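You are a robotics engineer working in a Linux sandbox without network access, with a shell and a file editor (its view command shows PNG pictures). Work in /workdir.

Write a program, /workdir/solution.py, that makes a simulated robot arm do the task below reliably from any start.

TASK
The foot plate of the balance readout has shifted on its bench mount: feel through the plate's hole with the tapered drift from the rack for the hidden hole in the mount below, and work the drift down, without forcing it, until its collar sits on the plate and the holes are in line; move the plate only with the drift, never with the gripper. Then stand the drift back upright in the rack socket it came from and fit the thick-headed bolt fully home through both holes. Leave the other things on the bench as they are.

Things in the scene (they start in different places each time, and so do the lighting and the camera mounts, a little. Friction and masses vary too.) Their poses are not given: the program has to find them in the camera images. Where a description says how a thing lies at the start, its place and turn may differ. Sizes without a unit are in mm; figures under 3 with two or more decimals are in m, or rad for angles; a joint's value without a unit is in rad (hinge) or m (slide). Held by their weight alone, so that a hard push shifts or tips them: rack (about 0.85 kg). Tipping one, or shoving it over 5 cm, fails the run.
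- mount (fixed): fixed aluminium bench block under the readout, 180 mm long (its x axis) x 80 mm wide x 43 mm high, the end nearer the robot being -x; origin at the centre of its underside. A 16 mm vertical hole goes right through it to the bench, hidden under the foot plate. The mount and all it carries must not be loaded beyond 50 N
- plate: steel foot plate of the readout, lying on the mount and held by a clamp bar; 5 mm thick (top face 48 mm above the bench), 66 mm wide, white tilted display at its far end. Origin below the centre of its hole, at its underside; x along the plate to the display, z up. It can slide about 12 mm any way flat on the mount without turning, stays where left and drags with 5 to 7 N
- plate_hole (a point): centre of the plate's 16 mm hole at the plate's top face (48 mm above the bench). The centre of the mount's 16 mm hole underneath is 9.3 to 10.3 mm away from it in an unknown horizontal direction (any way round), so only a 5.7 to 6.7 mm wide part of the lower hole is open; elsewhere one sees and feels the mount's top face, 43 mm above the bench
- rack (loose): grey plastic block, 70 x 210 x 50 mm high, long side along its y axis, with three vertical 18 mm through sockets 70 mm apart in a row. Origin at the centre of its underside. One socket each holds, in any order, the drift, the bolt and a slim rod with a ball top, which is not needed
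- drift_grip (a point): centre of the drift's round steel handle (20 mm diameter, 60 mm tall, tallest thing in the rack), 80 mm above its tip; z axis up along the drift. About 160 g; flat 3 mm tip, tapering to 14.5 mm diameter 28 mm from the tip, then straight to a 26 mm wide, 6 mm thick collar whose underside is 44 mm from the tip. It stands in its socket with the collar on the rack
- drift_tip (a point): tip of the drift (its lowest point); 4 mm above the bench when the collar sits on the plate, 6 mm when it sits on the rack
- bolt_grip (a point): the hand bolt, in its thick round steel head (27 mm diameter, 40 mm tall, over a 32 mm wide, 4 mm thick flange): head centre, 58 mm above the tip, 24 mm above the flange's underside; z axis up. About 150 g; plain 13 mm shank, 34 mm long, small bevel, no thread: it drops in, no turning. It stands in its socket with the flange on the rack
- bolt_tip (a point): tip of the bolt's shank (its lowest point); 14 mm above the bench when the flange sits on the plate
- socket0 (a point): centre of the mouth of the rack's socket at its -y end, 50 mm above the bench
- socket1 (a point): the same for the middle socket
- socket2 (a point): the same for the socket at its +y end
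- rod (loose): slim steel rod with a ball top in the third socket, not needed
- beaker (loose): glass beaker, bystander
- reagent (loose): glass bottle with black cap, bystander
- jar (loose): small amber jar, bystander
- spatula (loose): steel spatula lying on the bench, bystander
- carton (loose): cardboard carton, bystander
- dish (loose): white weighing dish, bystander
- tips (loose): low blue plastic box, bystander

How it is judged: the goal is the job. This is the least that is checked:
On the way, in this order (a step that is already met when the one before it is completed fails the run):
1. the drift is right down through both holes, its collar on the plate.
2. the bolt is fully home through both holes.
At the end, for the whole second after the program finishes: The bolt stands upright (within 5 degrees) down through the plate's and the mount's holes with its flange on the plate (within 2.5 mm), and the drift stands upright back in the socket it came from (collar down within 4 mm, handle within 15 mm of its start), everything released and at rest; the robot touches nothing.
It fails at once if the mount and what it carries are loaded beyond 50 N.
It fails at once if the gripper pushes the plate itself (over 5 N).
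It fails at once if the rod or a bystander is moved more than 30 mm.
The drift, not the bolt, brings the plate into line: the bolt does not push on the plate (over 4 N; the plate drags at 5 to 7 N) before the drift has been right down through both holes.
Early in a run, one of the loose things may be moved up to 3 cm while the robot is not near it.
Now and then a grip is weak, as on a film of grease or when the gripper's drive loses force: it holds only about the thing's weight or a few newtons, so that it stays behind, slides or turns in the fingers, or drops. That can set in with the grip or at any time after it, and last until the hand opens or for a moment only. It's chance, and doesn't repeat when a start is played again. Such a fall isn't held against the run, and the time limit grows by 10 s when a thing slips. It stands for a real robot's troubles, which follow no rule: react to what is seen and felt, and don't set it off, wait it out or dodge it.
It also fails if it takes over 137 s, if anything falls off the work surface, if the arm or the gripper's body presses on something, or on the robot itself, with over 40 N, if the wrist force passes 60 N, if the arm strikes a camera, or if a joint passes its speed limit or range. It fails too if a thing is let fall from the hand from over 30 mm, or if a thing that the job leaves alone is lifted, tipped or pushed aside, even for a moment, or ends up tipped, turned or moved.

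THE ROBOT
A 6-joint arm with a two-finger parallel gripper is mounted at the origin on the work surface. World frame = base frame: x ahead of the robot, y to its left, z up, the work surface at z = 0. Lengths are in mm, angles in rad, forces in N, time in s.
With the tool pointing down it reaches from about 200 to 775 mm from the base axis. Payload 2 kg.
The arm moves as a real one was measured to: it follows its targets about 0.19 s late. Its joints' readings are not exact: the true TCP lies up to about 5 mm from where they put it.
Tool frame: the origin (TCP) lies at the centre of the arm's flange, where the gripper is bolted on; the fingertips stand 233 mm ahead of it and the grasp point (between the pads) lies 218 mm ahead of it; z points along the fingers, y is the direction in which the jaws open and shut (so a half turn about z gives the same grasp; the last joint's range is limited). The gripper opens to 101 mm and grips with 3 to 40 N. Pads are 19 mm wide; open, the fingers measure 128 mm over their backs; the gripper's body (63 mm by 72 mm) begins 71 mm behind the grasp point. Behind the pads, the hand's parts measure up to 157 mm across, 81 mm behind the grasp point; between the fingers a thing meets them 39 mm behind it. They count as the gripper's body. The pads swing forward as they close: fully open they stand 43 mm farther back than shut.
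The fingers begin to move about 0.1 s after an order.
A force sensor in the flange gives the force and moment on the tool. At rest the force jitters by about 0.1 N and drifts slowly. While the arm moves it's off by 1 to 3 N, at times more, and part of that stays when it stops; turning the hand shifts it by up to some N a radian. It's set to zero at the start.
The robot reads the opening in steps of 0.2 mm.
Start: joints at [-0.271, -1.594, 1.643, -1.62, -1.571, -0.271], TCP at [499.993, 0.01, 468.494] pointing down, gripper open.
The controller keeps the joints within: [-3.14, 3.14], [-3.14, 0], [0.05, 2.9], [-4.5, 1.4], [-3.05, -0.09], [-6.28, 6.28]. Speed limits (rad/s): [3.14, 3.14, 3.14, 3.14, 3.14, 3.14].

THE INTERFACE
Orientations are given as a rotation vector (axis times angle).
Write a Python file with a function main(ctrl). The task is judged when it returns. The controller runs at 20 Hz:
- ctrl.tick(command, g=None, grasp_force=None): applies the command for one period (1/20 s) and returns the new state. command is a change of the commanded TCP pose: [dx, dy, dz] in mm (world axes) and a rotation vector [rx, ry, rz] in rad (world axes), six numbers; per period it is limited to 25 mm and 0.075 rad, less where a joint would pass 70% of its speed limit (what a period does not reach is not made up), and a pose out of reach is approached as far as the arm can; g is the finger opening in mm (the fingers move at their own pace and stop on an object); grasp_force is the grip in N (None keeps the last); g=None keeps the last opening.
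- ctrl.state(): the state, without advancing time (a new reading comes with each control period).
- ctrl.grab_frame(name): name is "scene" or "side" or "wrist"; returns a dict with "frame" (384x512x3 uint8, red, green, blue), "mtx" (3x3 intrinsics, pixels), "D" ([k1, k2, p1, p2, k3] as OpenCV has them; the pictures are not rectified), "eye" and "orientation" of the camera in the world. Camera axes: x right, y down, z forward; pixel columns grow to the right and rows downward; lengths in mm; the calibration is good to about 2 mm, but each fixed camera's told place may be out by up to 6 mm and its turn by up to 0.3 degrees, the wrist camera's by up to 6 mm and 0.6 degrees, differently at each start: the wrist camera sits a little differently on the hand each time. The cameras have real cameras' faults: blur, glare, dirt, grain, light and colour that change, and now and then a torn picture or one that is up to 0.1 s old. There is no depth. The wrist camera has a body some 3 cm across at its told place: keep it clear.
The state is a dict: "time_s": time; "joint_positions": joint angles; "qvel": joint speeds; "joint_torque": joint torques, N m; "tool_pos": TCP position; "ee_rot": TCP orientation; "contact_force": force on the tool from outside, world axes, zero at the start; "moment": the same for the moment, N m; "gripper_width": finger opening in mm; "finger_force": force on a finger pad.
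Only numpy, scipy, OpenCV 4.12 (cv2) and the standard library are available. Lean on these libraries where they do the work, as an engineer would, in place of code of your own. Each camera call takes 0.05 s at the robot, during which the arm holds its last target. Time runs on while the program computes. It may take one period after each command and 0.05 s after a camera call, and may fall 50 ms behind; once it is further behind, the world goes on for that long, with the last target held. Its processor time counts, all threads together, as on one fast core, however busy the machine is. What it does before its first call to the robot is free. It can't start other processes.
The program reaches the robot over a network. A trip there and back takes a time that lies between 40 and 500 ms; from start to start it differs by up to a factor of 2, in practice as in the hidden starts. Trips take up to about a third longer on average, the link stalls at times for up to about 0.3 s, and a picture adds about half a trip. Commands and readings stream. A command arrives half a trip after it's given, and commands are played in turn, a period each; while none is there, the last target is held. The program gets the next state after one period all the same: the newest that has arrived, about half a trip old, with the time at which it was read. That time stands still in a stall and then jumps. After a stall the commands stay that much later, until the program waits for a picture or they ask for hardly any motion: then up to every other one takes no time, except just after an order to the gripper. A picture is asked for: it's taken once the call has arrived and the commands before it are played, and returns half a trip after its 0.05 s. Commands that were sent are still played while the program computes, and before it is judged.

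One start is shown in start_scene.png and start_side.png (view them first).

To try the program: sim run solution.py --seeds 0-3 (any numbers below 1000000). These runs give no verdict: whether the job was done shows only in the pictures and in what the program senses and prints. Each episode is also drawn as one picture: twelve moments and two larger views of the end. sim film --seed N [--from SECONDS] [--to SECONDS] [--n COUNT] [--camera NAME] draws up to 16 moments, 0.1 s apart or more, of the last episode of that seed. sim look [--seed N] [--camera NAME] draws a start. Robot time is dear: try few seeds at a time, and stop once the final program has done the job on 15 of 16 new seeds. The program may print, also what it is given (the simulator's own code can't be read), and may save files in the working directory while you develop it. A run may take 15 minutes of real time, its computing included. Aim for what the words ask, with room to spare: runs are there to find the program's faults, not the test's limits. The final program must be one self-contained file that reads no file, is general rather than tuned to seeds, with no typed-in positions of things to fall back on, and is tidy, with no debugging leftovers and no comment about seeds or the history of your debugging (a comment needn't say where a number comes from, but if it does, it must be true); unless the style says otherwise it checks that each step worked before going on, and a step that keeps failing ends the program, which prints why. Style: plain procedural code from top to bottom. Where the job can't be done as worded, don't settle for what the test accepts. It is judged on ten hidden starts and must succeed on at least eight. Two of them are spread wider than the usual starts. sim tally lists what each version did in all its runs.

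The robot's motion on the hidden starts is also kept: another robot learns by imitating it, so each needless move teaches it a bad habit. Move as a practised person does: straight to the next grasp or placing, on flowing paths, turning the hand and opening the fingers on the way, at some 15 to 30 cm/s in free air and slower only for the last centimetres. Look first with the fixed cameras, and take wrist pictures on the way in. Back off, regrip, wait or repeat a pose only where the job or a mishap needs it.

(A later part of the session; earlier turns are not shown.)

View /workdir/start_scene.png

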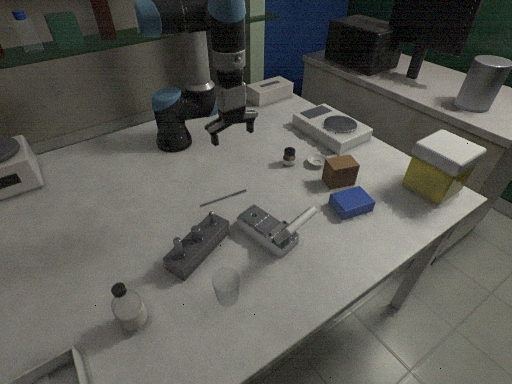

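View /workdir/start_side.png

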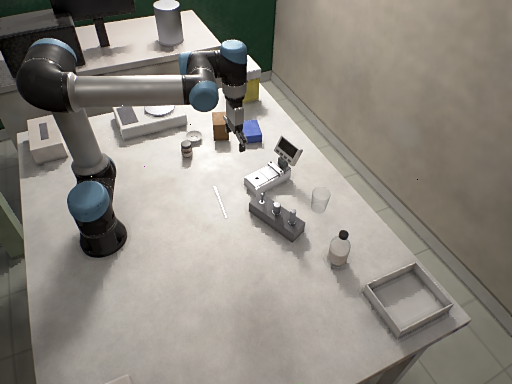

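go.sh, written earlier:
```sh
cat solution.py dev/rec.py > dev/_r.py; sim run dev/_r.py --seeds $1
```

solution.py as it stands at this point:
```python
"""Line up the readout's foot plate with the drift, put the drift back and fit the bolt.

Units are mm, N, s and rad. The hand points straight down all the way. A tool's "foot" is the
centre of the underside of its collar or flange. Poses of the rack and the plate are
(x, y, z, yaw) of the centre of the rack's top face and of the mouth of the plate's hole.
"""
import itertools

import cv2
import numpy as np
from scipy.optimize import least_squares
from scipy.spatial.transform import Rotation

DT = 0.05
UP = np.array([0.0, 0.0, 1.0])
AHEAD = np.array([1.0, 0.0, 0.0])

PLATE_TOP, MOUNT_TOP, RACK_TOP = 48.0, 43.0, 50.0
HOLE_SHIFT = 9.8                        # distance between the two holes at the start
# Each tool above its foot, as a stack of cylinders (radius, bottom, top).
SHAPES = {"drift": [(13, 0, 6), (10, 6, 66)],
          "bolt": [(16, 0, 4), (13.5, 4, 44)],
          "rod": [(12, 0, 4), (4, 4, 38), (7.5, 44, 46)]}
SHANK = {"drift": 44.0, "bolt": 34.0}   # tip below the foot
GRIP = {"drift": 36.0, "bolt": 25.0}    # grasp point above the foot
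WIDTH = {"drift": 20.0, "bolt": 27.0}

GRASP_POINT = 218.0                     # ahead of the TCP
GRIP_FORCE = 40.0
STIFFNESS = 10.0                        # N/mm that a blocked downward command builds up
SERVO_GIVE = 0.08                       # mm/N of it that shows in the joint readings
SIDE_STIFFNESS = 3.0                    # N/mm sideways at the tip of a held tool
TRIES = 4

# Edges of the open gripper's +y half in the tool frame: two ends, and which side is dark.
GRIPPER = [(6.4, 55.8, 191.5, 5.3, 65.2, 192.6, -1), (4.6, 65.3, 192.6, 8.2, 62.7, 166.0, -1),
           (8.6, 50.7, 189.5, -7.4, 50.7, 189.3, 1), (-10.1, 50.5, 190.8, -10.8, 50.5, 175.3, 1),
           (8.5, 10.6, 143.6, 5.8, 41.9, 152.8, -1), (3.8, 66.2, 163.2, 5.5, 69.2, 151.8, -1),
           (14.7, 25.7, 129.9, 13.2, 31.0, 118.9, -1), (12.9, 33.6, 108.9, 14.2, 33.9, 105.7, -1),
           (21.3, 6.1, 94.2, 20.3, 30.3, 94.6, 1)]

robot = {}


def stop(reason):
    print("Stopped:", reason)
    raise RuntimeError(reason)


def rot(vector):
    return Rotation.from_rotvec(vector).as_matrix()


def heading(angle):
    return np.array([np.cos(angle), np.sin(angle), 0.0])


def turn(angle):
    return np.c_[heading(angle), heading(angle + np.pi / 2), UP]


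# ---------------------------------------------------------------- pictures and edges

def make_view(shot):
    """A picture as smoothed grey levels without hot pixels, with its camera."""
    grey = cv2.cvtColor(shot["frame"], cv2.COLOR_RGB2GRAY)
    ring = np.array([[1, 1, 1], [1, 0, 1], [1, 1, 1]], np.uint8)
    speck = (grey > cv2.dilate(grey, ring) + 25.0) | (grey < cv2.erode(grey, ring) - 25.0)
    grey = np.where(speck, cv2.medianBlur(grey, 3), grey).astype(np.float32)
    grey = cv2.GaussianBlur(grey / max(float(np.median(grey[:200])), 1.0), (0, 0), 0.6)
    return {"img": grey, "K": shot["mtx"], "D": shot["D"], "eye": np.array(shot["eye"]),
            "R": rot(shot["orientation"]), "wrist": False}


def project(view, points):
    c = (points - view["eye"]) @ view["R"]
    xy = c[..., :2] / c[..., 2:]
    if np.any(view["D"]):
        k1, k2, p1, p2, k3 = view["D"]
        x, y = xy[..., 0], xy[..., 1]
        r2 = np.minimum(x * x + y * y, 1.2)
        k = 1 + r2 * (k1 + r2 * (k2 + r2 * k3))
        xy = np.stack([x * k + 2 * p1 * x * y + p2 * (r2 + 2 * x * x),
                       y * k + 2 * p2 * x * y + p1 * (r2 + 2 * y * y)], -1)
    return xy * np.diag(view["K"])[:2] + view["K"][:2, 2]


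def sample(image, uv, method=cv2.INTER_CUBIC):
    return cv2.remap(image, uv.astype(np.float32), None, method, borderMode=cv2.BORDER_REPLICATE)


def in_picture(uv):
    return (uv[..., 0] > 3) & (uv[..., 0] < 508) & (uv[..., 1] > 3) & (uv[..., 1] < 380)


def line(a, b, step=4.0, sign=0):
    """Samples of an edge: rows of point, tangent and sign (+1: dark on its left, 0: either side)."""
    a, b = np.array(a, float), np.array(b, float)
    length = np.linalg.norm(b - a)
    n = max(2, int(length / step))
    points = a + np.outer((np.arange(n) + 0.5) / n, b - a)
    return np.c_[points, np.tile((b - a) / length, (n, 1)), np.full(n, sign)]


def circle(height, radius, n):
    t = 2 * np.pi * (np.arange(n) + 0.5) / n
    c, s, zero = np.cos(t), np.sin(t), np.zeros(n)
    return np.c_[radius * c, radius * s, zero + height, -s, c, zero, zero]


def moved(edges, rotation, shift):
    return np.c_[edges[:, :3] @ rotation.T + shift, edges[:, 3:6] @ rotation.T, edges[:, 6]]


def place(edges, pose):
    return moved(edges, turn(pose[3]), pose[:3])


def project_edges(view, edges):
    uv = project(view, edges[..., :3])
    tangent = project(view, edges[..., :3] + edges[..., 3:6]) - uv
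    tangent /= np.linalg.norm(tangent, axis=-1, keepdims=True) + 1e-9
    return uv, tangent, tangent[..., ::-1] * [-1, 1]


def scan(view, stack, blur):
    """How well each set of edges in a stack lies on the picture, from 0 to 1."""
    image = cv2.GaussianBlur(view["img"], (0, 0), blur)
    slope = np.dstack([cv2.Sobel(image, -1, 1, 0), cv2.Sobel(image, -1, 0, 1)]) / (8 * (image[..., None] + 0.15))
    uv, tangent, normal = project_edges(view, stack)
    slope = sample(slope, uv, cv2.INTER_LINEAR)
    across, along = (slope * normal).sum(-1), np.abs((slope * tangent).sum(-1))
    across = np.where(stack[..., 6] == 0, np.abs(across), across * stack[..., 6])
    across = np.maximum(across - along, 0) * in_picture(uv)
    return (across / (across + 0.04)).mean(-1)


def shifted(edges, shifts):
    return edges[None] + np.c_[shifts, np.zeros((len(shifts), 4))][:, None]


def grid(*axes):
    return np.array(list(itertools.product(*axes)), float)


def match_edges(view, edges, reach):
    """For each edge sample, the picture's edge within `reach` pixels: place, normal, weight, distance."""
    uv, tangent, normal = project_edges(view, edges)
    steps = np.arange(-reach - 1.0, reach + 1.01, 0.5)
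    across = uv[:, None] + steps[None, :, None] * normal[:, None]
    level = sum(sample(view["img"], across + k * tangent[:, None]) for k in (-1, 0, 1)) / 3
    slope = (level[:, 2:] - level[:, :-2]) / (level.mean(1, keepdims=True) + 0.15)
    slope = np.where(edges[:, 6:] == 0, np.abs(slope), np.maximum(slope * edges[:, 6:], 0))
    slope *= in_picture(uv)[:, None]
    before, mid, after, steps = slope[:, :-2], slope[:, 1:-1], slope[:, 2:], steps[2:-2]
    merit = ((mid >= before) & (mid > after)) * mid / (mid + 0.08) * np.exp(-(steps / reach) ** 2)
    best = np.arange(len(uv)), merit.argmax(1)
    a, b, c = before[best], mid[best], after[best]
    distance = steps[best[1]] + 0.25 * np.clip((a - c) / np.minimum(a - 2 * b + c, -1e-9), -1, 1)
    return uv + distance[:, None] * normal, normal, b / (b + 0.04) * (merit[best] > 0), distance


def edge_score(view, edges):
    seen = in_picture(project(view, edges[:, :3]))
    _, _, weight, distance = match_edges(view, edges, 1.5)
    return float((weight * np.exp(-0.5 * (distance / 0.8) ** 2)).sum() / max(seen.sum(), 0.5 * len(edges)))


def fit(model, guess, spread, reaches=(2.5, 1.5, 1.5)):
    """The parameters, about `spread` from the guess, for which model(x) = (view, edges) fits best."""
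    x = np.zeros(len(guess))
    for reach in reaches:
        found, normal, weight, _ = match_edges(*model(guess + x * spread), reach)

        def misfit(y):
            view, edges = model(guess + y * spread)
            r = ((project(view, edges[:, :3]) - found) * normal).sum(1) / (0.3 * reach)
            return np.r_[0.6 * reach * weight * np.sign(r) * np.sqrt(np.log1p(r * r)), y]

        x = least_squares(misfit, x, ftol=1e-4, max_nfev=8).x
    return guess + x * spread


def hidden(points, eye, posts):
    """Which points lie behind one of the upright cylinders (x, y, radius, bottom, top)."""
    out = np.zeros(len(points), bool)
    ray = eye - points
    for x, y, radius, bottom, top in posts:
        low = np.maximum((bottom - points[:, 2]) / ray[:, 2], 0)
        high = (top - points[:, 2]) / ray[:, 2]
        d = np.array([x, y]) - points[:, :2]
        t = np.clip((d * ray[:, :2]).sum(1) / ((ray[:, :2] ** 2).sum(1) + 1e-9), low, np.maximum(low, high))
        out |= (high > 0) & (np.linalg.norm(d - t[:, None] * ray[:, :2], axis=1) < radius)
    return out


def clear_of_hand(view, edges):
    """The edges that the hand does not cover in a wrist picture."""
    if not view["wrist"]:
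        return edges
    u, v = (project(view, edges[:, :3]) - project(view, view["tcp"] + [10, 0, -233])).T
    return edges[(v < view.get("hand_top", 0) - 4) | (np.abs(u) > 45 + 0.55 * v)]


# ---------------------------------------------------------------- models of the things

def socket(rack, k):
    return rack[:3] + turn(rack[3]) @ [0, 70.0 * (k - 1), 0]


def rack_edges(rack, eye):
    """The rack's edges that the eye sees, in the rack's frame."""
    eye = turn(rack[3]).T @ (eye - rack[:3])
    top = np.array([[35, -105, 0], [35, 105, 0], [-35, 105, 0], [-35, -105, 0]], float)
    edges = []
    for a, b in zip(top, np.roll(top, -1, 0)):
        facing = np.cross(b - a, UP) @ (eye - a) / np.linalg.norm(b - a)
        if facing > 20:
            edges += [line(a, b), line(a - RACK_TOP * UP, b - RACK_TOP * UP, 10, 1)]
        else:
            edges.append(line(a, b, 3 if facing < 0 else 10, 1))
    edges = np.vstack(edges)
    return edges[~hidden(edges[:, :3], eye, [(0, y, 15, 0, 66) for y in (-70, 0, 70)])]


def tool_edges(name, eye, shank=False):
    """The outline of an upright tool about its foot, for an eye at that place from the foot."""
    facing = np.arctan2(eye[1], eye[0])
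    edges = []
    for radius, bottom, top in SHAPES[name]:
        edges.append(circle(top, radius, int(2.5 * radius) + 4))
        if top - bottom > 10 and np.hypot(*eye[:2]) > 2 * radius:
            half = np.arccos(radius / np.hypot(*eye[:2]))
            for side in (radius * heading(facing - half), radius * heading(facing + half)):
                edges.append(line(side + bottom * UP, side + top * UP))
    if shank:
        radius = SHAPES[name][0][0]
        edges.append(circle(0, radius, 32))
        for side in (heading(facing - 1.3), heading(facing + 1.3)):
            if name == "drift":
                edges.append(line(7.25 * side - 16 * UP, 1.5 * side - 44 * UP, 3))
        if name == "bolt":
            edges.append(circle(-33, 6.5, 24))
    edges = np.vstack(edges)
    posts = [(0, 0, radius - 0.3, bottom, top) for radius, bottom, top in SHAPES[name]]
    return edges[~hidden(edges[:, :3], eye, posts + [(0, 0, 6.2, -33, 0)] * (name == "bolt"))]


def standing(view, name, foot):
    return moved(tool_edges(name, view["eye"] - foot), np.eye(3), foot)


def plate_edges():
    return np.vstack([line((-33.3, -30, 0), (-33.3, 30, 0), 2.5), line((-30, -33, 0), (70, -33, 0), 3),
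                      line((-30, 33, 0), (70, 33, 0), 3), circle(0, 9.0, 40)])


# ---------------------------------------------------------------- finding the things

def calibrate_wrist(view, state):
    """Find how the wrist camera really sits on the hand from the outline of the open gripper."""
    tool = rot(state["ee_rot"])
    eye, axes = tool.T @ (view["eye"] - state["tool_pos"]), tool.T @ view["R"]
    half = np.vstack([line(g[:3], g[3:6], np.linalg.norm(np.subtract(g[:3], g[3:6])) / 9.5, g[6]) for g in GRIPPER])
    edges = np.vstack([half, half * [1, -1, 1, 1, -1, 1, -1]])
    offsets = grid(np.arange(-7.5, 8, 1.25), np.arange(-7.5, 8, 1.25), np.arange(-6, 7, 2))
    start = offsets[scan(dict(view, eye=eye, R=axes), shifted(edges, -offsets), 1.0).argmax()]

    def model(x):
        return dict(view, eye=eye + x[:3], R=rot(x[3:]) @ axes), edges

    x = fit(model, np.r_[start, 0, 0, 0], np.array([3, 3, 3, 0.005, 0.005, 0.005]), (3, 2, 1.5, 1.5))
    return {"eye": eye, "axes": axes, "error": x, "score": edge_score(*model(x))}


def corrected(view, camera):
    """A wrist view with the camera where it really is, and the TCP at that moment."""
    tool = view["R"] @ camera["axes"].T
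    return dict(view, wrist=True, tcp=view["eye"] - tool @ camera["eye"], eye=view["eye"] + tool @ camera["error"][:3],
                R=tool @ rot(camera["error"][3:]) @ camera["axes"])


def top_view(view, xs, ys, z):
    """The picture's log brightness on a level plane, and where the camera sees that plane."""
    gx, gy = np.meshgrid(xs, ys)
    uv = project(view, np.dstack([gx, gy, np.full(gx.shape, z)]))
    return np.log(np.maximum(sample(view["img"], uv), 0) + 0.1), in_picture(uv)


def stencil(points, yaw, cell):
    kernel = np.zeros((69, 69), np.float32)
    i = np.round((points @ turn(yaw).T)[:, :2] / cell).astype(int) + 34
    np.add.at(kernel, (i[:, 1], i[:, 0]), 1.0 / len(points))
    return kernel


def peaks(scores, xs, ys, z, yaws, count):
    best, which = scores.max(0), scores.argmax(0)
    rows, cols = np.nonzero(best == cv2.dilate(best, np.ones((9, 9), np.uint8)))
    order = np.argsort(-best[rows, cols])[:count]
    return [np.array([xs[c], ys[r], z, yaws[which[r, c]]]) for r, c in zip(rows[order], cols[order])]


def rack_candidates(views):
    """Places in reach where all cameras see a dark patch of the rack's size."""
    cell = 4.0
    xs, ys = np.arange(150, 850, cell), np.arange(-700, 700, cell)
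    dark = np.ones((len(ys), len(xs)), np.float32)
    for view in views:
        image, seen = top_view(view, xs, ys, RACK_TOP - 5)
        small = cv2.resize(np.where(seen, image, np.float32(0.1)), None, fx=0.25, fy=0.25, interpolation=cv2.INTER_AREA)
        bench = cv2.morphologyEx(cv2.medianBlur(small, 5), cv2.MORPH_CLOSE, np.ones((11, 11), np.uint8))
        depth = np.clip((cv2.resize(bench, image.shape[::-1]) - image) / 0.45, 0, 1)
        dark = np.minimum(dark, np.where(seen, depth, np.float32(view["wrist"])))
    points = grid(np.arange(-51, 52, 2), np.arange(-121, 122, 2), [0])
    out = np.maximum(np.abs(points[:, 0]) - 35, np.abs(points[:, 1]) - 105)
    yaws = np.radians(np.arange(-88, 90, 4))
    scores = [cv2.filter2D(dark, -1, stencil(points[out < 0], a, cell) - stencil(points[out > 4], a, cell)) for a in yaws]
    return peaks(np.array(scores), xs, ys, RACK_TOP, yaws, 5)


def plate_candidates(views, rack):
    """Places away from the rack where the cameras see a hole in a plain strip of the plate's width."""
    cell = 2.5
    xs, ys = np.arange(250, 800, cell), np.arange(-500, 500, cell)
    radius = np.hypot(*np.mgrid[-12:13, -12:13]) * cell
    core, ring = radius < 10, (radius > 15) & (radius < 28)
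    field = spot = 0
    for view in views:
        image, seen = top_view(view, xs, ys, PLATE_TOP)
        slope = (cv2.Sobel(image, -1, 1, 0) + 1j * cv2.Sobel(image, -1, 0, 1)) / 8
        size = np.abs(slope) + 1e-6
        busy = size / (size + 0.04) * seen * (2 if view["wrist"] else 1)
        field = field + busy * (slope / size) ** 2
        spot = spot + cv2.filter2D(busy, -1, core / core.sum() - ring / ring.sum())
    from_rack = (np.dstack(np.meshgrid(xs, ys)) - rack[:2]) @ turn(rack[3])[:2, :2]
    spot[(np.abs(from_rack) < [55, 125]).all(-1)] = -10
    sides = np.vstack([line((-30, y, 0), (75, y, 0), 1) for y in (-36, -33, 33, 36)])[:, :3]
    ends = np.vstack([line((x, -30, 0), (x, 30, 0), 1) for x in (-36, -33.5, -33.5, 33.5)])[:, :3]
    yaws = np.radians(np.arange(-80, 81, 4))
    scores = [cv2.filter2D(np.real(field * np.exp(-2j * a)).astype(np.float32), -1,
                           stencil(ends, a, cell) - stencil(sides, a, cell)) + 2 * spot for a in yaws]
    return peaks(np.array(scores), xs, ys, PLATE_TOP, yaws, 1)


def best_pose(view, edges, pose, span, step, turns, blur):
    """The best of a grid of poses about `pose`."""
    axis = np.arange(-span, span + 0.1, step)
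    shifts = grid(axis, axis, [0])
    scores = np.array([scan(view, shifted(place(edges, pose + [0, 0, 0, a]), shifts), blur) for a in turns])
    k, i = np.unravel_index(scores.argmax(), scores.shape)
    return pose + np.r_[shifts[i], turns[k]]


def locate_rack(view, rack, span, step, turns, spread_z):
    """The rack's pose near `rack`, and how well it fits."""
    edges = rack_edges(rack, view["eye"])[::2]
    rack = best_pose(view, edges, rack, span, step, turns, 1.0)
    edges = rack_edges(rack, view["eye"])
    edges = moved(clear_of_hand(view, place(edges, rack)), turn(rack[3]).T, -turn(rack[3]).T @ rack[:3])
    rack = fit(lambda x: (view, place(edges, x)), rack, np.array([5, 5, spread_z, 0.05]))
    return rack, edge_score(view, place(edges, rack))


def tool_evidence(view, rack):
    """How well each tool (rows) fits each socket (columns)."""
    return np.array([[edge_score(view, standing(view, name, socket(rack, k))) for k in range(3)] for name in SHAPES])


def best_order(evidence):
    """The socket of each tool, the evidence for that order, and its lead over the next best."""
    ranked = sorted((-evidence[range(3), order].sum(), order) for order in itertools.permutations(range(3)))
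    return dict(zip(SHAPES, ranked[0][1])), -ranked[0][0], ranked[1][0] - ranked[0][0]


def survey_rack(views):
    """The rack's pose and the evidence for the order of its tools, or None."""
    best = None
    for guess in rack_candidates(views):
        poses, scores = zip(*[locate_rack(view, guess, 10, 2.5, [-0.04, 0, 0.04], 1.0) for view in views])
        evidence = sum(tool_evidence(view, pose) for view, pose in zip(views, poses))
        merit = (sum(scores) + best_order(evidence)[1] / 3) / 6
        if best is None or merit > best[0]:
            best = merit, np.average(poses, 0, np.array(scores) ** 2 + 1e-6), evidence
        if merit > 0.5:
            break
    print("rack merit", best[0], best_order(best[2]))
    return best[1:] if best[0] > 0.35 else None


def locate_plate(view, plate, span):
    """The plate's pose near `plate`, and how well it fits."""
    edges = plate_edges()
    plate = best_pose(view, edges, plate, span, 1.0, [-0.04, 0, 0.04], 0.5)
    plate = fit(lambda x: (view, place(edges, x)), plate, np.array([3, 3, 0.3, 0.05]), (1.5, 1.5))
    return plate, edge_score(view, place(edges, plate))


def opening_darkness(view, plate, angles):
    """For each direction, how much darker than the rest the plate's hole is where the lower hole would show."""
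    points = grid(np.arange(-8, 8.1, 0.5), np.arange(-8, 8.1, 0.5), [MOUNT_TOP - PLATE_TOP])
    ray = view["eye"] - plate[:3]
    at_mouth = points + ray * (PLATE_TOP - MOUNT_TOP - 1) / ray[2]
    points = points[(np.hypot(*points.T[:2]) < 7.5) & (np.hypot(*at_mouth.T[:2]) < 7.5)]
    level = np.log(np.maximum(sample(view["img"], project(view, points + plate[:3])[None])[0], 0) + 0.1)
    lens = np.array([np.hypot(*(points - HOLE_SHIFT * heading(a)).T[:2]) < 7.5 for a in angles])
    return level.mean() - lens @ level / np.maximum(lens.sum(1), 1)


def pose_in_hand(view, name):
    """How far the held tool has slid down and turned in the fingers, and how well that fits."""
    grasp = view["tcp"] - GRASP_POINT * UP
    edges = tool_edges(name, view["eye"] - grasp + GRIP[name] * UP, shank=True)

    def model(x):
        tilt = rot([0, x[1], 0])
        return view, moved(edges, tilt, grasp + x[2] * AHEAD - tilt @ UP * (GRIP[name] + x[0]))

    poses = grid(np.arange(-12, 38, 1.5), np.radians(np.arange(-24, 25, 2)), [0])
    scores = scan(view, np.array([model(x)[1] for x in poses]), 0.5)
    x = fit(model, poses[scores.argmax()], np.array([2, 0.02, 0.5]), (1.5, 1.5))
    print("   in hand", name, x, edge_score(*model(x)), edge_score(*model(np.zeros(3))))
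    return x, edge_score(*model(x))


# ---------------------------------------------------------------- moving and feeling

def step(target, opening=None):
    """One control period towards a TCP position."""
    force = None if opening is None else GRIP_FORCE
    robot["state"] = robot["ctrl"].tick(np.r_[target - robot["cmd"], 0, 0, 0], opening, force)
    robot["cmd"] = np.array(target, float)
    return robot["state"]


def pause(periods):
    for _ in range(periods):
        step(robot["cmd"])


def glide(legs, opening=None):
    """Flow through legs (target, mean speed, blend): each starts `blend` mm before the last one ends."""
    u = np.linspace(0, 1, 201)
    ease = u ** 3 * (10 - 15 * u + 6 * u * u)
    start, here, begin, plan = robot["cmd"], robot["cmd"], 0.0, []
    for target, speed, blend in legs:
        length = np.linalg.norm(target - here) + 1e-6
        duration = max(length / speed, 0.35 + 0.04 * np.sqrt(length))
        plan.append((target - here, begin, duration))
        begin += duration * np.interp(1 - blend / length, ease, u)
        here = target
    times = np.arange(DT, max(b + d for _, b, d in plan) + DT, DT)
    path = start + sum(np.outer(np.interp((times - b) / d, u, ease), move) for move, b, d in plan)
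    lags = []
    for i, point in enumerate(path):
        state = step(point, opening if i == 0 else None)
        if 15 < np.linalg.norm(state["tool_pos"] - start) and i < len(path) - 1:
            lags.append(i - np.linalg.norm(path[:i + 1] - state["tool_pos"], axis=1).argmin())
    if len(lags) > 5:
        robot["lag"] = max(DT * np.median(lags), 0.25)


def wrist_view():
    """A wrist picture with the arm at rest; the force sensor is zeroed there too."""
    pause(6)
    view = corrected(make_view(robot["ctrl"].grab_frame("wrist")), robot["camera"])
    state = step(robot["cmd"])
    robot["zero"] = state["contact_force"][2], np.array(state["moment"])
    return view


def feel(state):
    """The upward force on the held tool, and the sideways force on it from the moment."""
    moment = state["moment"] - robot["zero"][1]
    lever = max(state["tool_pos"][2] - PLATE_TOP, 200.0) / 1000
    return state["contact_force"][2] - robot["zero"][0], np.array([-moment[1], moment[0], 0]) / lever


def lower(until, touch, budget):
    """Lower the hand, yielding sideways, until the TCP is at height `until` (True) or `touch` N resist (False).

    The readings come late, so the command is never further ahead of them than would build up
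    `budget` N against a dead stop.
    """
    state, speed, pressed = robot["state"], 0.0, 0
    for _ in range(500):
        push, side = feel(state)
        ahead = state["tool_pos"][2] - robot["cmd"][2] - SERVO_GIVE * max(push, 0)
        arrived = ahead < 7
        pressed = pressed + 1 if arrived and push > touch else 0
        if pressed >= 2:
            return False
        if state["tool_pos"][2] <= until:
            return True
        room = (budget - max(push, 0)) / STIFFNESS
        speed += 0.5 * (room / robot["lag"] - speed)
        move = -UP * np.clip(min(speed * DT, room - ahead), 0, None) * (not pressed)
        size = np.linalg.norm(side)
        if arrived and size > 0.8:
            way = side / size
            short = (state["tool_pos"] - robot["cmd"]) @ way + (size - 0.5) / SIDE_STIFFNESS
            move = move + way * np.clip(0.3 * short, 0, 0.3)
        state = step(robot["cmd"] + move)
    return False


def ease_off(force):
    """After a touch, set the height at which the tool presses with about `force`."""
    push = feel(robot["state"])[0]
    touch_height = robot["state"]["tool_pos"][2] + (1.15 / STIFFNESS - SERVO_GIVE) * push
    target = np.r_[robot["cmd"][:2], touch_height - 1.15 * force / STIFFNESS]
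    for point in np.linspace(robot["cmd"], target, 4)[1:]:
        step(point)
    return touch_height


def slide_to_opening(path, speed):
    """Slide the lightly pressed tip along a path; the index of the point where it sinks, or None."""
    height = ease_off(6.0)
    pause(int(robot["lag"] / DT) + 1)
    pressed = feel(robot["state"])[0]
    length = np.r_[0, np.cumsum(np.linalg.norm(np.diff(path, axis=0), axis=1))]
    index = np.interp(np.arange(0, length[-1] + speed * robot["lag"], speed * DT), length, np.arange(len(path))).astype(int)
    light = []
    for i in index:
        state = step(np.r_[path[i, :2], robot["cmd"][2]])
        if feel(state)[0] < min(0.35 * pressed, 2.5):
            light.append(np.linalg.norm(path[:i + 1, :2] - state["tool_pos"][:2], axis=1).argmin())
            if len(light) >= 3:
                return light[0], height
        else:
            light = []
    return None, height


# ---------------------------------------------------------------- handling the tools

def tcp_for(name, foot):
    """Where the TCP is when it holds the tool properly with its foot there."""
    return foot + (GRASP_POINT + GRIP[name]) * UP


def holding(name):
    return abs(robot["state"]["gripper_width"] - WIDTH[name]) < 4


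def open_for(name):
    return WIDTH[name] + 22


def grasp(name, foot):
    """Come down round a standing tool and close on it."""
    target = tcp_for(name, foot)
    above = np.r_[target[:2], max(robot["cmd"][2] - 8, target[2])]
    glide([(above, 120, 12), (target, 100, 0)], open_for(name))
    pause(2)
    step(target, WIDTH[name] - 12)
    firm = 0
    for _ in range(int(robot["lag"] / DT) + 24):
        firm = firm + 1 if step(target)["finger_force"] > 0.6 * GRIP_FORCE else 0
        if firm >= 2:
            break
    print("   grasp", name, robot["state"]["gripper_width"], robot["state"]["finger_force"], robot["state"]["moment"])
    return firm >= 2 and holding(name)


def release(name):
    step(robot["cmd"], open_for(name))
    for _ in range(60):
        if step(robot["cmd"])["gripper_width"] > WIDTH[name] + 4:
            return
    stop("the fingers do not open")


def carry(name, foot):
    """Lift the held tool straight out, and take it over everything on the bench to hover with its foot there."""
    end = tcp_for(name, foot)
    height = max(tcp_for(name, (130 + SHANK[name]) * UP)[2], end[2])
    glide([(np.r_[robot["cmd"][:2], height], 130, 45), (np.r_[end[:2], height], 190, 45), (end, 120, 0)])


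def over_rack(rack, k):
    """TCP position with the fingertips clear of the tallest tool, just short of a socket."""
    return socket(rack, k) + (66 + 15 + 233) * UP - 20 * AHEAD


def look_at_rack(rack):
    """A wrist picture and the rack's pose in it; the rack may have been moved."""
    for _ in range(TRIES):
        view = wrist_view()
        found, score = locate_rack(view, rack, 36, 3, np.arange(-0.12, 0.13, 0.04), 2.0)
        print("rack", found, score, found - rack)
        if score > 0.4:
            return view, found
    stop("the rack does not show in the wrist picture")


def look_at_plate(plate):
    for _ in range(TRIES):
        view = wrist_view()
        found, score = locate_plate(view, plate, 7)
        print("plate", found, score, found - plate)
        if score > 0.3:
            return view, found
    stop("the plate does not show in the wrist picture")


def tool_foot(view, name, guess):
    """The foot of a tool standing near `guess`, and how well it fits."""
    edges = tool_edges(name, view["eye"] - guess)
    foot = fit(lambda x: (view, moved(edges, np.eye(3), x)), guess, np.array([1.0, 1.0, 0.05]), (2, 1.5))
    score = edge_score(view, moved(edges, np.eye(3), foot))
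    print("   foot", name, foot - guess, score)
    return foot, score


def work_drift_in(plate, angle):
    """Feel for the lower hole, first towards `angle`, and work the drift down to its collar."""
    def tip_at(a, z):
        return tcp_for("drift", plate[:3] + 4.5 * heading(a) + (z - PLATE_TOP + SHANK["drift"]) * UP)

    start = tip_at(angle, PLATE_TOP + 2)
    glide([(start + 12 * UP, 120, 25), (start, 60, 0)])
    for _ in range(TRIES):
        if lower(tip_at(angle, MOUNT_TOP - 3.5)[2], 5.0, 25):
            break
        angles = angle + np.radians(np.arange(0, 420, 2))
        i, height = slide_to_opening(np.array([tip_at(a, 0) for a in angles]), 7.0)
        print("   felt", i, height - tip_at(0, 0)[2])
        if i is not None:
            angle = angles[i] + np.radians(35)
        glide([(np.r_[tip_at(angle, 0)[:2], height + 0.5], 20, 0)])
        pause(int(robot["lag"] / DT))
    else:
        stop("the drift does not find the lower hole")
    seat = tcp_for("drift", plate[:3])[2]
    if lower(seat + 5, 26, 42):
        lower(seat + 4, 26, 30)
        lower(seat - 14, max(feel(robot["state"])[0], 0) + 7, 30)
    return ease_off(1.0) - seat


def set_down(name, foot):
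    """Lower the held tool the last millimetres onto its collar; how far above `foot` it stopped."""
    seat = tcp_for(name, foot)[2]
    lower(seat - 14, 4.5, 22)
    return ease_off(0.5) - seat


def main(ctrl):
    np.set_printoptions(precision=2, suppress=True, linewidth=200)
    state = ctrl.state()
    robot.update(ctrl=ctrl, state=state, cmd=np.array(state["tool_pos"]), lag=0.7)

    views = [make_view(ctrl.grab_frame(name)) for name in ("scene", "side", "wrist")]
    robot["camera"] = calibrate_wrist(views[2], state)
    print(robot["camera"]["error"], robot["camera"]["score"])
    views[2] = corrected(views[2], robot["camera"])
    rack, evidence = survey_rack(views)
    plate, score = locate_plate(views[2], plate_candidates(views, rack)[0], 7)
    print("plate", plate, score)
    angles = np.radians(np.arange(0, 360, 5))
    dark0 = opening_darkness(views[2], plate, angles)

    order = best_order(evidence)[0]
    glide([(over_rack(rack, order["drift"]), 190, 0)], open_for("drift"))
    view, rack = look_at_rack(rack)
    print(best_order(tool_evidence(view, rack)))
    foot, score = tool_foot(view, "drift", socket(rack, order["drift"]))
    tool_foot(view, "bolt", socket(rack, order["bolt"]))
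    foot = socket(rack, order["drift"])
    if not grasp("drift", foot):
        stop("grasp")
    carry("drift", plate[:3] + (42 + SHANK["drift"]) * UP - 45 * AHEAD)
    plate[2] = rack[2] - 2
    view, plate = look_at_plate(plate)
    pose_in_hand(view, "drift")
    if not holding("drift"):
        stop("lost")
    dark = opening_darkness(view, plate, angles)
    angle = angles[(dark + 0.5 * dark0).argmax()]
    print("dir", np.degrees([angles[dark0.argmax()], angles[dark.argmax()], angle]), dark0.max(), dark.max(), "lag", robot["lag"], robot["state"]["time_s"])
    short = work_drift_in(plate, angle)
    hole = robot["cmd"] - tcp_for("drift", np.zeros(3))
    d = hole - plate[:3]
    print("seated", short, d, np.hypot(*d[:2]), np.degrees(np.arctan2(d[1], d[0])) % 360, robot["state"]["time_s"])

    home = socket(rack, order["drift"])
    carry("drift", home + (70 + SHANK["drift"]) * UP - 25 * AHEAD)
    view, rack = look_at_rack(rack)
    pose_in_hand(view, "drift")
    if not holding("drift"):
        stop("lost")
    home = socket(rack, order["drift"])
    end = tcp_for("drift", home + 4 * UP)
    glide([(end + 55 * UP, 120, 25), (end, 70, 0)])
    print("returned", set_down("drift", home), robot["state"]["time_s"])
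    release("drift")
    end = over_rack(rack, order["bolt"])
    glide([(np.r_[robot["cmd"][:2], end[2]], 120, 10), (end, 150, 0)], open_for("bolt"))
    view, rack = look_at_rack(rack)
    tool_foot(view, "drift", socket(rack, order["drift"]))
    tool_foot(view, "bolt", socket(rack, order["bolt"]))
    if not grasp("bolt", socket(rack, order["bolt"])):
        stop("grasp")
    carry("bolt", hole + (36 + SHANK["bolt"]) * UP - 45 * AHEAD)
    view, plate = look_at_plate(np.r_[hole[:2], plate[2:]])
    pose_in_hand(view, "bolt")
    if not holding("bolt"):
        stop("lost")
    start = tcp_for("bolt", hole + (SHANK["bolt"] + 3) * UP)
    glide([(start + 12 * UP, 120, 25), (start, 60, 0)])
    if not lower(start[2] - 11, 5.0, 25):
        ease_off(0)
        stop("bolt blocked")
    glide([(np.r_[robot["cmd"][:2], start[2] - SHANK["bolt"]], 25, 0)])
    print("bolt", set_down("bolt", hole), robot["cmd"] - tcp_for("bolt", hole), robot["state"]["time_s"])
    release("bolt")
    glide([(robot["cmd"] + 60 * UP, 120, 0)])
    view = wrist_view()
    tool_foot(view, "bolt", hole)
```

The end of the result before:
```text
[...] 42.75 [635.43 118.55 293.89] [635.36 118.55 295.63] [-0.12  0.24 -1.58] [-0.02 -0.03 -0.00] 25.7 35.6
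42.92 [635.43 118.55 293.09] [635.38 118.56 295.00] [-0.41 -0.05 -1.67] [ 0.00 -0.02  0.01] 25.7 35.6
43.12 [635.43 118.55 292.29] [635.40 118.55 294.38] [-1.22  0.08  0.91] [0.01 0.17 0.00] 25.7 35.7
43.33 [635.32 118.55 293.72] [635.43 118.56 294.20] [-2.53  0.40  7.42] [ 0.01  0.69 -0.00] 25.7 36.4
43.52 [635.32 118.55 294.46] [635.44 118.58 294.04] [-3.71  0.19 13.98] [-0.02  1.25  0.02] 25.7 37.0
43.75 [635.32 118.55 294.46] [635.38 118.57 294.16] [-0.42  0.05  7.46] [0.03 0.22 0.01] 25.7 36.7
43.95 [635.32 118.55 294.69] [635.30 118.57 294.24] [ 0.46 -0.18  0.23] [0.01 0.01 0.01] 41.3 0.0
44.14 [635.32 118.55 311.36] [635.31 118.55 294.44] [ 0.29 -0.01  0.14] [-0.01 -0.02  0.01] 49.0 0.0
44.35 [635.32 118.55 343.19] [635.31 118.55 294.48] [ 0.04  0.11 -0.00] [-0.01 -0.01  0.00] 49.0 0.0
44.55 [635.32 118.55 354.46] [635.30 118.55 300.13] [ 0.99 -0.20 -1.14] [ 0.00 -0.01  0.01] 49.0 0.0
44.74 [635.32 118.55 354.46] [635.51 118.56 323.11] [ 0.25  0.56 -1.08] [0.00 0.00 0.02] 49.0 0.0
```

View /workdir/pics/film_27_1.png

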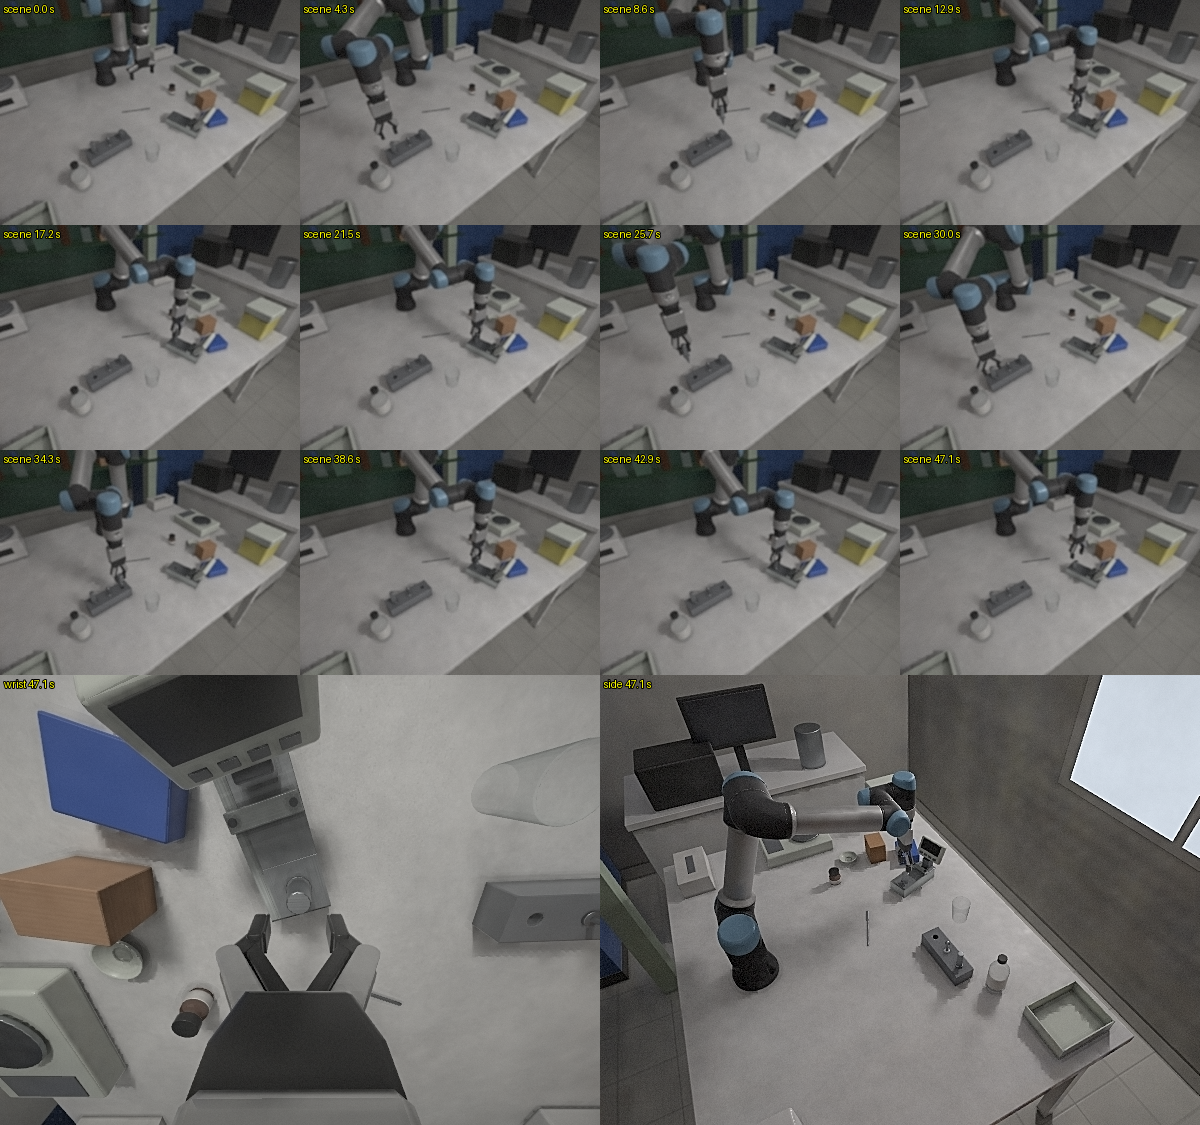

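```bash
cd /workdir; python3 - <<'E'
s=open('solution.py').read()
s=s.replace('''# Each tool above its foot, as a stack of cylinders (radius, bottom, top).
SHAPES = {"drift": [(13, 0, 6), (10, 6, 66)],
          "bolt": [(16, 0, 4), (13.5, 4, 44)],
          "rod": [(12, 0, 4), (4, 4, 38), (7.5, 44, 46)]}''','''# Each tool above its foot as it shows in pictures: a stack of cylinders (radius, bottom, top).
SHAPES = {"drift": [(12.7, 0, 6), (9.7, 6, 65.4)],
          "bolt": [(16, 0, 4), (12.7, 4, 43.3)],
          "rod": [(10.6, 0, 4), (4, 4, 38), (6.8, 44, 46)]}''')
s=s.replace("top = np.array([[35, -105, 0], [35, 105, 0], [-35, 105, 0], [-35, -105, 0]], float)","top = np.array([[1, -1, 0], [1, 1, 0], [-1, 1, 0], [-1, -1, 0]]) * [35.3, 105.3, 0]")
a=s.index("def locate_rack("); b=s.index("def tool_evidence")
s=s[:a]+'''def locate_rack(view, rack, tools, span, step, turns):
    """The pose near `rack` of the rack with these tools {name: socket} in it, and how well it fits."""
    def outline(pose):
        parts = [place(rack_edges(pose, view["eye"]), pose)]
        parts += [standing(view, name, socket(pose, k)) for name, k in tools.items()]
        back = turn(pose[3]).T
        return moved(clear_of_hand(view, np.vstack(parts)), back, -back @ pose[:3])

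    rack = best_pose(view, outline(rack)[::2], rack, span, step, turns, 1.0)
    edges = outline(rack)
    rack = fit(lambda x: (view, place(edges, x)), rack, np.array([5, 5, 1.0, 0.05]))
    return rack, edge_score(view, place(edges, rack))


'''+s[b:]
s=s.replace("locate_rack(view, guess, 10, 2.5, [-0.04, 0, 0.04], 1.0)","locate_rack(view, guess, {}, 10, 2.5, [-0.04, 0, 0.04])")
s=s.replace('''def look_at_rack(rack):''','''def look_at_rack(rack, tools):''')
s=s.replace('''        found, score = locate_rack(view, rack, 36, 3, np.arange(-0.12, 0.13, 0.04), 2.0)
''','''        found, score = locate_rack(view, rack, tools, 9, 1.5, [-0.025, 0, 0.025])
        far, far_score = locate_rack(view, rack, tools, 39, 3, np.arange(-0.15, 0.16, 0.05))
        if far_score > score + 0.02:
            found, score = far, far_score
''')
s=s.replace('''    view, rack = look_at_rack(rack)
    pose_in_hand''','''    view, rack = look_at_rack(rack, {n: order[n] for n in ("bolt", "rod")})
    pose_in_hand''').replace("look_at_rack(rack)","look_at_rack(rack, order)")
open('solution.py','w').write(s)
E
sh dev/go.sh 3-10 | grep -v "drawn\|merit\|^    \[\|^    ("
```

```text
seed 3: ran (49.21 s, 1.07 s of it while the program computed)
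  peaks (forces smoothed over 0.04 s; joint_speed as a share of its limit): {'wrist_N': 32.29, 'joint_speed': 0.19}
  printed:
    plate [558.87  95.6   48.09   0.05] 0.654780904479269
    rack [ 551.22 -333.01   52.13    0.12] 0.5620438083667179 [-1.44 -1.27  2.04 -0.01]
       foot drift [-0.55  0.13 -0.  ] 0.6024339240884177
       foot bolt [-0.37  0.5   0.  ] 0.5492661104136449
       grasp drift 18.5 35.64840357284993 [ 0.18  0.06 -0.01]
    plate [558.01  95.32  50.23   0.05] 0.6456108119363204 [-0.87 -0.28  0.1   0.  ]
       in hand drift [ 1.   -0.   -0.28] 0.6576334580804628 0.6507001042629353
    dir [170. 220. 210.] 0.27992885621489993 0.5699436810781371 lag 0.6000000000000001 11.2583
    seated 0.07154364583539063 [-7.38 -4.62 -0.04] 8.702086107062522 212.0563127673152 22.5333
    rack [ 551.29 -333.09   52.36    0.13] 0.5762284057853787 [ 0.07 -0.07  0.23  0.  ]
       in hand drift [ 1.29 -0.   -0.46] 0.6315457425723675 0.609176708537702
    returned 0.35826721041411247 30.175
    rack [ 550.17 -333.07   52.44    0.13] 0.5940846193733477 [-1.12  0.02  0.08  0.  ]
       foot drift [ 0.04 -0.11  0.  ] 0.5858141342180382
       foot bolt [-0.68  0.67 -0.  ] 0.5616931308879985
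       grasp bolt 25.715 35.852583507075906 [ 0.24  0.26 -0.  ]
    plate [551.15  90.97  50.27   0.05] 0.6834692939195386 [ 0.51  0.27  0.05 -0.  ]
       in hand bolt [ 0.43  0.02 -0.39] 0.6332478304926334 0.6097707161004579
    bolt 0.7399760181885995 [-0.08  0.18  0.68] 45.425
       foot bolt [-0.28  0.13  0.  ] 0.5113739249688857
    log 1149965
seed 4: ran (43.19 s, 1.02 s of it while the program computed)
  peaks (forces smoothed over 0.04 s; joint_speed as a share of its limit): {'wrist_N': 24.28, 'joint_speed': 0.2}
  printed:
    plate [635.23  28.92  47.99  -0.3 ] 0.6178385991219187
    rack [ 490.83 -322.33   51.26    0.27] 0.6406683197685171 [ 3.21 -1.38  0.93 -0.01]
       foot drift [-0.57  0.31 -0.  ] 0.5755337946320449
       foot bolt [ 0.26  0.05 -0.  ] 0.6542663155857183
       grasp drift 18.5 35.242394716478884 [ 0.29  0.15 -0.  ]
    plate [636.67  29.29  49.3   -0.29] 0.6073082416601328 [1.45 0.37 0.04 0.01]
       in hand drift [ 1.52  0.01 -0.04] 0.6744742459730148 0.6227482590661965
    dir [30. 45. 35.] 0.8060349583625794 0.5904855651514871 lag 0.45 9.5583
    seated 0.66910866788146 [8.28 3.24 0.55] 8.890149586018127 21.351867841266973 18.7917
    rack [ 490.34 -322.4    51.33    0.27] 0.646494766176669 [-0.49 -0.07  0.07  0.  ]
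       in hand drift [ 1.83  0.   -0.18] 0.653986193669127 0.5979711712707287
    returned 0.528038931876722 25.425
    rack [ 491.08 -321.66   50.75    0.27] 0.6281385880192001 [ 0.74  0.74 -0.58 -0.  ]
       foot drift [-0.63  0.01  0.  ] 0.5680884806116235
       foot bolt [-0.01  0.26 -0.  ] 0.6883615513741986
       grasp bolt 25.715 36.266318413745466 [ 0.11  0.15 -0.01]
    plate [644.75  32.09  49.52  -0.3 ] 0.5843017694597096 [-0.21 -0.44  0.22 -0.  ]
       in hand bolt [0.15 0.02 0.15] 0.673940505302758 0.6662391161711615
    bolt -0.524296297548176 [-0.12  0.02 -0.58] 39.7167
       foot bolt [0.61 0.44 0.  ] 0.4967892549260436
    log 1146633
seed 5: ran (48.58 s, 1.03 s of it while the program computed)
  peaks (forces smoothed over 0.04 s; joint_speed as a share of its limit): {'wrist_N': 33.47, 'joint_speed': 0.23}
  printed:
    plate [551.77 203.51  48.    -0.16] 0.5689837185444149
    rack [ 444.59 -404.34   50.7     0.07] 0.6135477070319082 [ 0.82 -1.61  0.71 -0.01]
       foot drift [-0.   -0.42 -0.  ] 0.5641139684443984
       foot bolt [ 0.12  0.44 -0.  ] 0.635023068830443
       grasp drift 18.5 35.50839393865317 [ 0.19  0.06 -0.  ]
    plate [550.84 203.8   48.7   -0.16] 0.5708219738469786 [-0.93  0.29 -0.01 -0.01]
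       in hand drift [ 1.35 -0.   -0.12] 0.6335411139729145 0.6120729000346841
    dir [ 80. 185. 185.] 0.19698216122870116 0.7941301542779673 lag 0.45 12.1167
    seated 0.4711751531311279 [-9.57 -1.17  0.36] 9.645263992784445 186.95830486280542 21.325
    rack [ 443.9  -403.79   50.12    0.07] 0.6292738247338278 [-0.69  0.55 -0.59  0.  ]
       in hand drift [ 1.85 -0.   -0.15] 0.6032336568714467 0.5638299499438018
    returned 1.1999038651735532 29.375
    rack [ 443.89 -404.48   50.71    0.07] 0.625577565344532 [-0.01 -0.68  0.6   0.  ]
       foot drift [0.04 0.08 0.  ] 0.5140201887222591
       foot bolt [ 0.26 -0.12 -0.  ] 0.5620957918374162
       grasp bolt 25.715 35.94394428189844 [0.08 0.07 0.01]
    plate [541.87 202.96  48.58  -0.16] 0.5889431861097968 [ 0.6   0.32 -0.11  0.  ]
       in hand bolt [ 0.03  0.   -0.19] 0.637769673056551 0.6315057394108936
    bolt 0.12275255196789203 [-0.02 -0.    0.07] 45.0667
       foot bolt [ 0.25  0.83 -0.  ] 0.5727630066505419
    log 1137872
seed 6: ran (47.35 s, 1.02 s of it while the program computed)
  peaks (forces smoothed over 0.04 s; joint_speed as a share of its limit): {'wrist_N': 29.91, 'joint_speed': 0.17}
  printed:
    plate [636.82 -32.95  47.99  -0.1 ] 0.5614079679426904
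    rack [ 602.88 -303.07   51.92   -0.41] 0.5263378891497279 [-3.6  -4.77  1.91 -0.01]
       foot drift [-0.72 -0.27  0.  ] 0.5093852785875821
       foot bolt [-0.6   0.63 -0.  ] 0.4929385473377179
       grasp drift 18.5 35.8148708101362 [ 0.12  0.06 -0.  ]
    plate [638.84 -32.07  49.92  -0.09] 0.5340682498378356 [2.02 0.88 0.   0.  ]
       in hand drift [-0.23 -0.01 -0.54] 0.6207650831579633 0.5710748270104482
    dir [ 95. 160. 160.] 0.24666429890526664 0.824720698374289 lag 0.6000000000000001 9.8083
    seated 0.43627540066796655 [-9.09  1.36  0.32] 9.19166324520233 171.51026041986458 21.7
    rack [ 603.24 -303.     51.82   -0.41] 0.6045200208457131 [ 0.36  0.07 -0.1  -0.  ]
       in hand drift [-0.12 -0.01 -0.43] 0.5860970491549581 0.5662584559091299
    returned 0.6791762242177128 28.375
    rack [ 602.56 -302.63   51.6    -0.41] 0.5524876760622192 [-0.68  0.37 -0.23 -0.  ]
       foot drift [-0.46 -0.05  0.  ] 0.5526568926153277
       foot bolt [-0.39  0.79 -0.  ] 0.4708173894640813
       grasp bolt 25.715 36.59215684412629 [ 0.09  0.22 -0.02]
    plate [629.86 -31.29  49.87  -0.1 ] 0.531465639396062 [ 0.11 -0.58 -0.06 -0.  ]
       in hand bolt [-1.09  0.01 -0.36] 0.6176630204974871 0.5355831798203303
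    bolt -0.15012625758237164 [-0.18  0.02 -0.21] 43.4083
       foot bolt [-0.52 -0.06  0.  ] 0.4378102489219204
    log 1133375
seed 7: ran (55.55 s, 1.02 s of it while the program computed)
  peaks (forces smoothed over 0.04 s; joint_speed as a share of its limit): {'wrist_N': 27.0, 'joint_speed': 0.24}
  printed:
    plate [558.73 228.58  47.94  -0.2 ] 0.7584339812877492
    rack [ 453.94 -316.06   51.31    0.01] 0.5776377200334354 [ 2.15 -5.95  1.18 -0.01]
       foot drift [-0.66  0.   -0.  ] 0.5649082164878798
       foot bolt [-0.71  0.91  0.  ] 0.5297761727166613
       grasp drift 18.5 35.34622143488377 [0.18 0.09 0.02]
    plate [556.09 228.44  49.36  -0.2 ] 0.6180245756980427 [-2.65 -0.14  0.05 -0.  ]
       in hand drift [ 0.89 -0.01 -0.32] 0.6626390427364238 0.6523329475037645
    dir [265. 285. 280.] 0.24747676810910624 0.4379580760002135 lag 0.7000000000000001 12.7
    seated 0.4687258369211804 [ 0.51 -8.73  0.35] 8.747684745908037 273.36329950561753 25.2583
    rack [ 453.9  -315.96   51.46    0.01] 0.6226617061689584 [-0.04  0.1   0.15  0.  ]
       in hand drift [ 0.86 -0.   -0.3 ] 0.6390727149896196 0.6311895882044181
    returned 0.40639257821129604 34.2417
    rack [ 453.29 -315.62   52.01    0.02] 0.6352896410933152 [-0.61  0.34  0.55  0.  ]
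       foot drift [ 0.05 -0.09 -0.  ] 0.6180761951911605
       foot bolt [-0.57  0.77 -0.  ] 0.5925962057694905
       grasp bolt 25.715 35.30712867155671 [ 0.29  0.26 -0.  ]
    plate [555.13 220.67  49.48  -0.2 ] 0.5476766539026374 [-1.46  0.96  0.11 -0.  ]
       in hand bolt [-0.06  0.02 -0.09] 0.6375577027252955 0.6184312031795912
    bolt 1.157999705678776 [ 0.16 -0.07  1.1 ] 51.325
       foot bolt [0.09 0.15 0.  ] 0.5294428534305275
    log 1123759
seed 8: ran (45.62 s, 1.05 s of it while the program computed)
  peaks (forces smoothed over 0.04 s; joint_speed as a share of its limit): {'wrist_N': 38.34, 'joint_speed': 0.21}
  printed:
    plate [523.61  80.31  48.07   0.2 ] 0.6368351713756987
    rack [ 511.73 -256.41   51.68   -0.24] 0.5556860886302065 [-1.36  0.67  2.08 -0.01]
       foot drift [-0.65  0.13 -0.  ] 0.5780339242724961
       foot bolt [-0.84  0.8  -0.  ] 0.5784722787933838
       grasp drift 18.5 35.370678305625916 [ 0.22  0.12 -0.02]
    plate [523.24  79.9   49.76   0.2 ] 0.651856282242294 [-0.37 -0.41  0.08  0.  ]
       in hand drift [ 0.52 -0.   -0.49] 0.6723891612892153 0.6561242975492997
    dir [125. 110. 120.] 0.4091307786619587 0.7293854809407168 lag 0.5 10.2333
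    seated 0.36150712214407577 [-6.87  6.04  0.25] 9.146866033735122 138.69001580160324 20.3167
    rack [ 511.92 -256.35   51.76   -0.23] 0.5603640750326043 [0.18 0.06 0.08 0.  ]
       in hand drift [ 0.41 -0.   -0.36] 0.6363304412825553 0.6249173778749333
    returned 0.4836190362947832 27.4583
    rack [ 510.78 -255.81   52.29   -0.23] 0.5935199118287886 [-1.14  0.54  0.53  0.  ]
       foot drift [ 0.18 -0.11  0.  ] 0.6464272173877621
       foot bolt [-0.81  0.69 -0.  ] 0.6096966622559741
       grasp bolt 25.715 35.62992154653314 [ 0.17  0.21 -0.01]
    plate [516.66  84.86  49.81   0.19] 0.6761861753807583 [ 0.28 -1.09  0.05 -0.01]
       in hand bolt [ 0.16  0.01 -0.45] 0.6461883491549916 0.597321980049492
    bolt 0.7265160131942139 [ 0.06 -0.03  0.67] 41.975
       foot bolt [0.06 0.17 0.  ] 0.5065436366135974
    log 1163422
seed 9: ran (43.44 s, 1.0 s of it while the program computed)
  peaks (forces smoothed over 0.04 s; joint_speed as a share of its limit): {'wrist_N': 31.48, 'joint_speed': 0.23}
  printed:
    plate [469.34 155.67  47.91   0.19] 0.6734697547257543
    rack [ 512.77 -292.63   51.73    0.22] 0.5397696458808853 [ 0.97 -6.44  1.51 -0.01]
       foot drift [-0.62  0.45  0.  ] 0.5065275255401352
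       foot bolt [ 0.4   0.11 -0.  ] 0.557290713885036
       grasp drift 18.5 35.073447776958346 [0.22 0.23 0.01]
    plate [468.39 154.85  49.7    0.18] 0.6929560091459588 [-0.95 -0.82 -0.03 -0.  ]
       in hand drift [ 0.69 -0.   -0.35] 0.6343835800116217 0.6259744806074615
    dir [60. 70. 70.] 0.243623967911746 0.5606465145033233 lag 0.5 9.2
    seated 0.5057692019856859 [-1.38  8.9   0.39] 9.00268568220861 98.78703551685525 18.7583
    rack [ 512.88 -292.65   51.97    0.22] 0.5144956666422463 [ 0.12 -0.01  0.23 -0.  ]
       in hand drift [ 0.52 -0.   -0.3 ] 0.6084085126385992 0.6032732075497338
    returned 0.4078070838394865 25.4
    rack [ 513.61 -292.44   51.84    0.22] 0.556251331851962 [ 0.72  0.21 -0.13  0.  ]
       foot drift [-0.07 -0.03 -0.  ] 0.5626617920524626
       foot bolt [ 0.35 -0.02 -0.  ] 0.5149678394756079
       grasp bolt 25.715 35.79903852660209 [0.24 0.21 0.03]
    plate [468.34 163.16  49.63   0.18] 0.6758522660916589 [ 1.33 -0.59 -0.07 -0.  ]
       in hand bolt [ 0.22  0.01 -0.48] 0.630473814026178 0.5821027452922465
    bolt 0.09086217505546301 [0.11 0.11 0.03] 39.925
       foot bolt [0.58 0.66 0.  ] 0.5356774830565892
    log 1138978
seed 10: ran (45.06 s, 1.01 s of it while the program computed)
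  peaks (forces smoothed over 0.04 s; joint_speed as a share of its limit): {'wrist_N': 30.47, 'joint_speed': 0.22}
  printed:
    plate [488.88  55.66  48.07  -0.25] 0.6443927251726026
    rack [ 620.46 -224.22   52.19    0.2 ] 0.5485082778029879 [ 0.93 -8.63  1.92 -0.01]
       foot drift [-0.55 -0.07 -0.  ] 0.576434544253759
       foot bolt [-0.44  0.51  0.  ] 0.5763005807067917
       grasp drift 18.5 35.53382781799883 [ 0.18  0.1  -0.02]
    plate [489.13  55.1   50.23  -0.25] 0.6294566363627953 [ 0.25 -0.56  0.04  0.  ]
       in hand drift [ 0.85  0.   -0.26] 0.6354866898570678 0.6286004174209662
    dir [ 55. 350.  10.] 0.16608272112198985 0.36241883062224356 lag 0.55 10.05
    seated 0.1393715206685897 [ 8.75 -1.84  0.02] 8.943062708689375 348.11152992129473 20.5417
    rack [ 620.64 -224.14   52.31    0.2 ] 0.5453828578514576 [0.18 0.09 0.11 0.  ]
       in hand drift [ 1.03 -0.   -0.34] 0.618068448236596 0.6116503083959693
    returned 0.6321029121662605 27.3
    rack [ 619.74 -223.81   52.53    0.2 ] 0.5602890699774773 [-0.9   0.33  0.23  0.  ]
       foot drift [ 0.09 -0.01  0.  ] 0.5687027491135124
       foot bolt [-1.01  0.62 -0.  ] 0.5524251319962055
       grasp bolt 25.715 36.069286175770685 [-0.01  0.24 -0.01]
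    plate [497.79  52.86  50.25  -0.25] 0.5790608392815181 [-0.09 -0.4   0.02 -0.  ]
       in hand bolt [ 0.39  0.02 -0.29] 0.6384955038140325 0.6186514720201705
    bolt 0.5654137909693873 [ 0.43 -0.08  0.51] 41.425
       foot bolt [0.38 0.1  0.  ] 0.4972502187631627
    log 1134944
8 run
```

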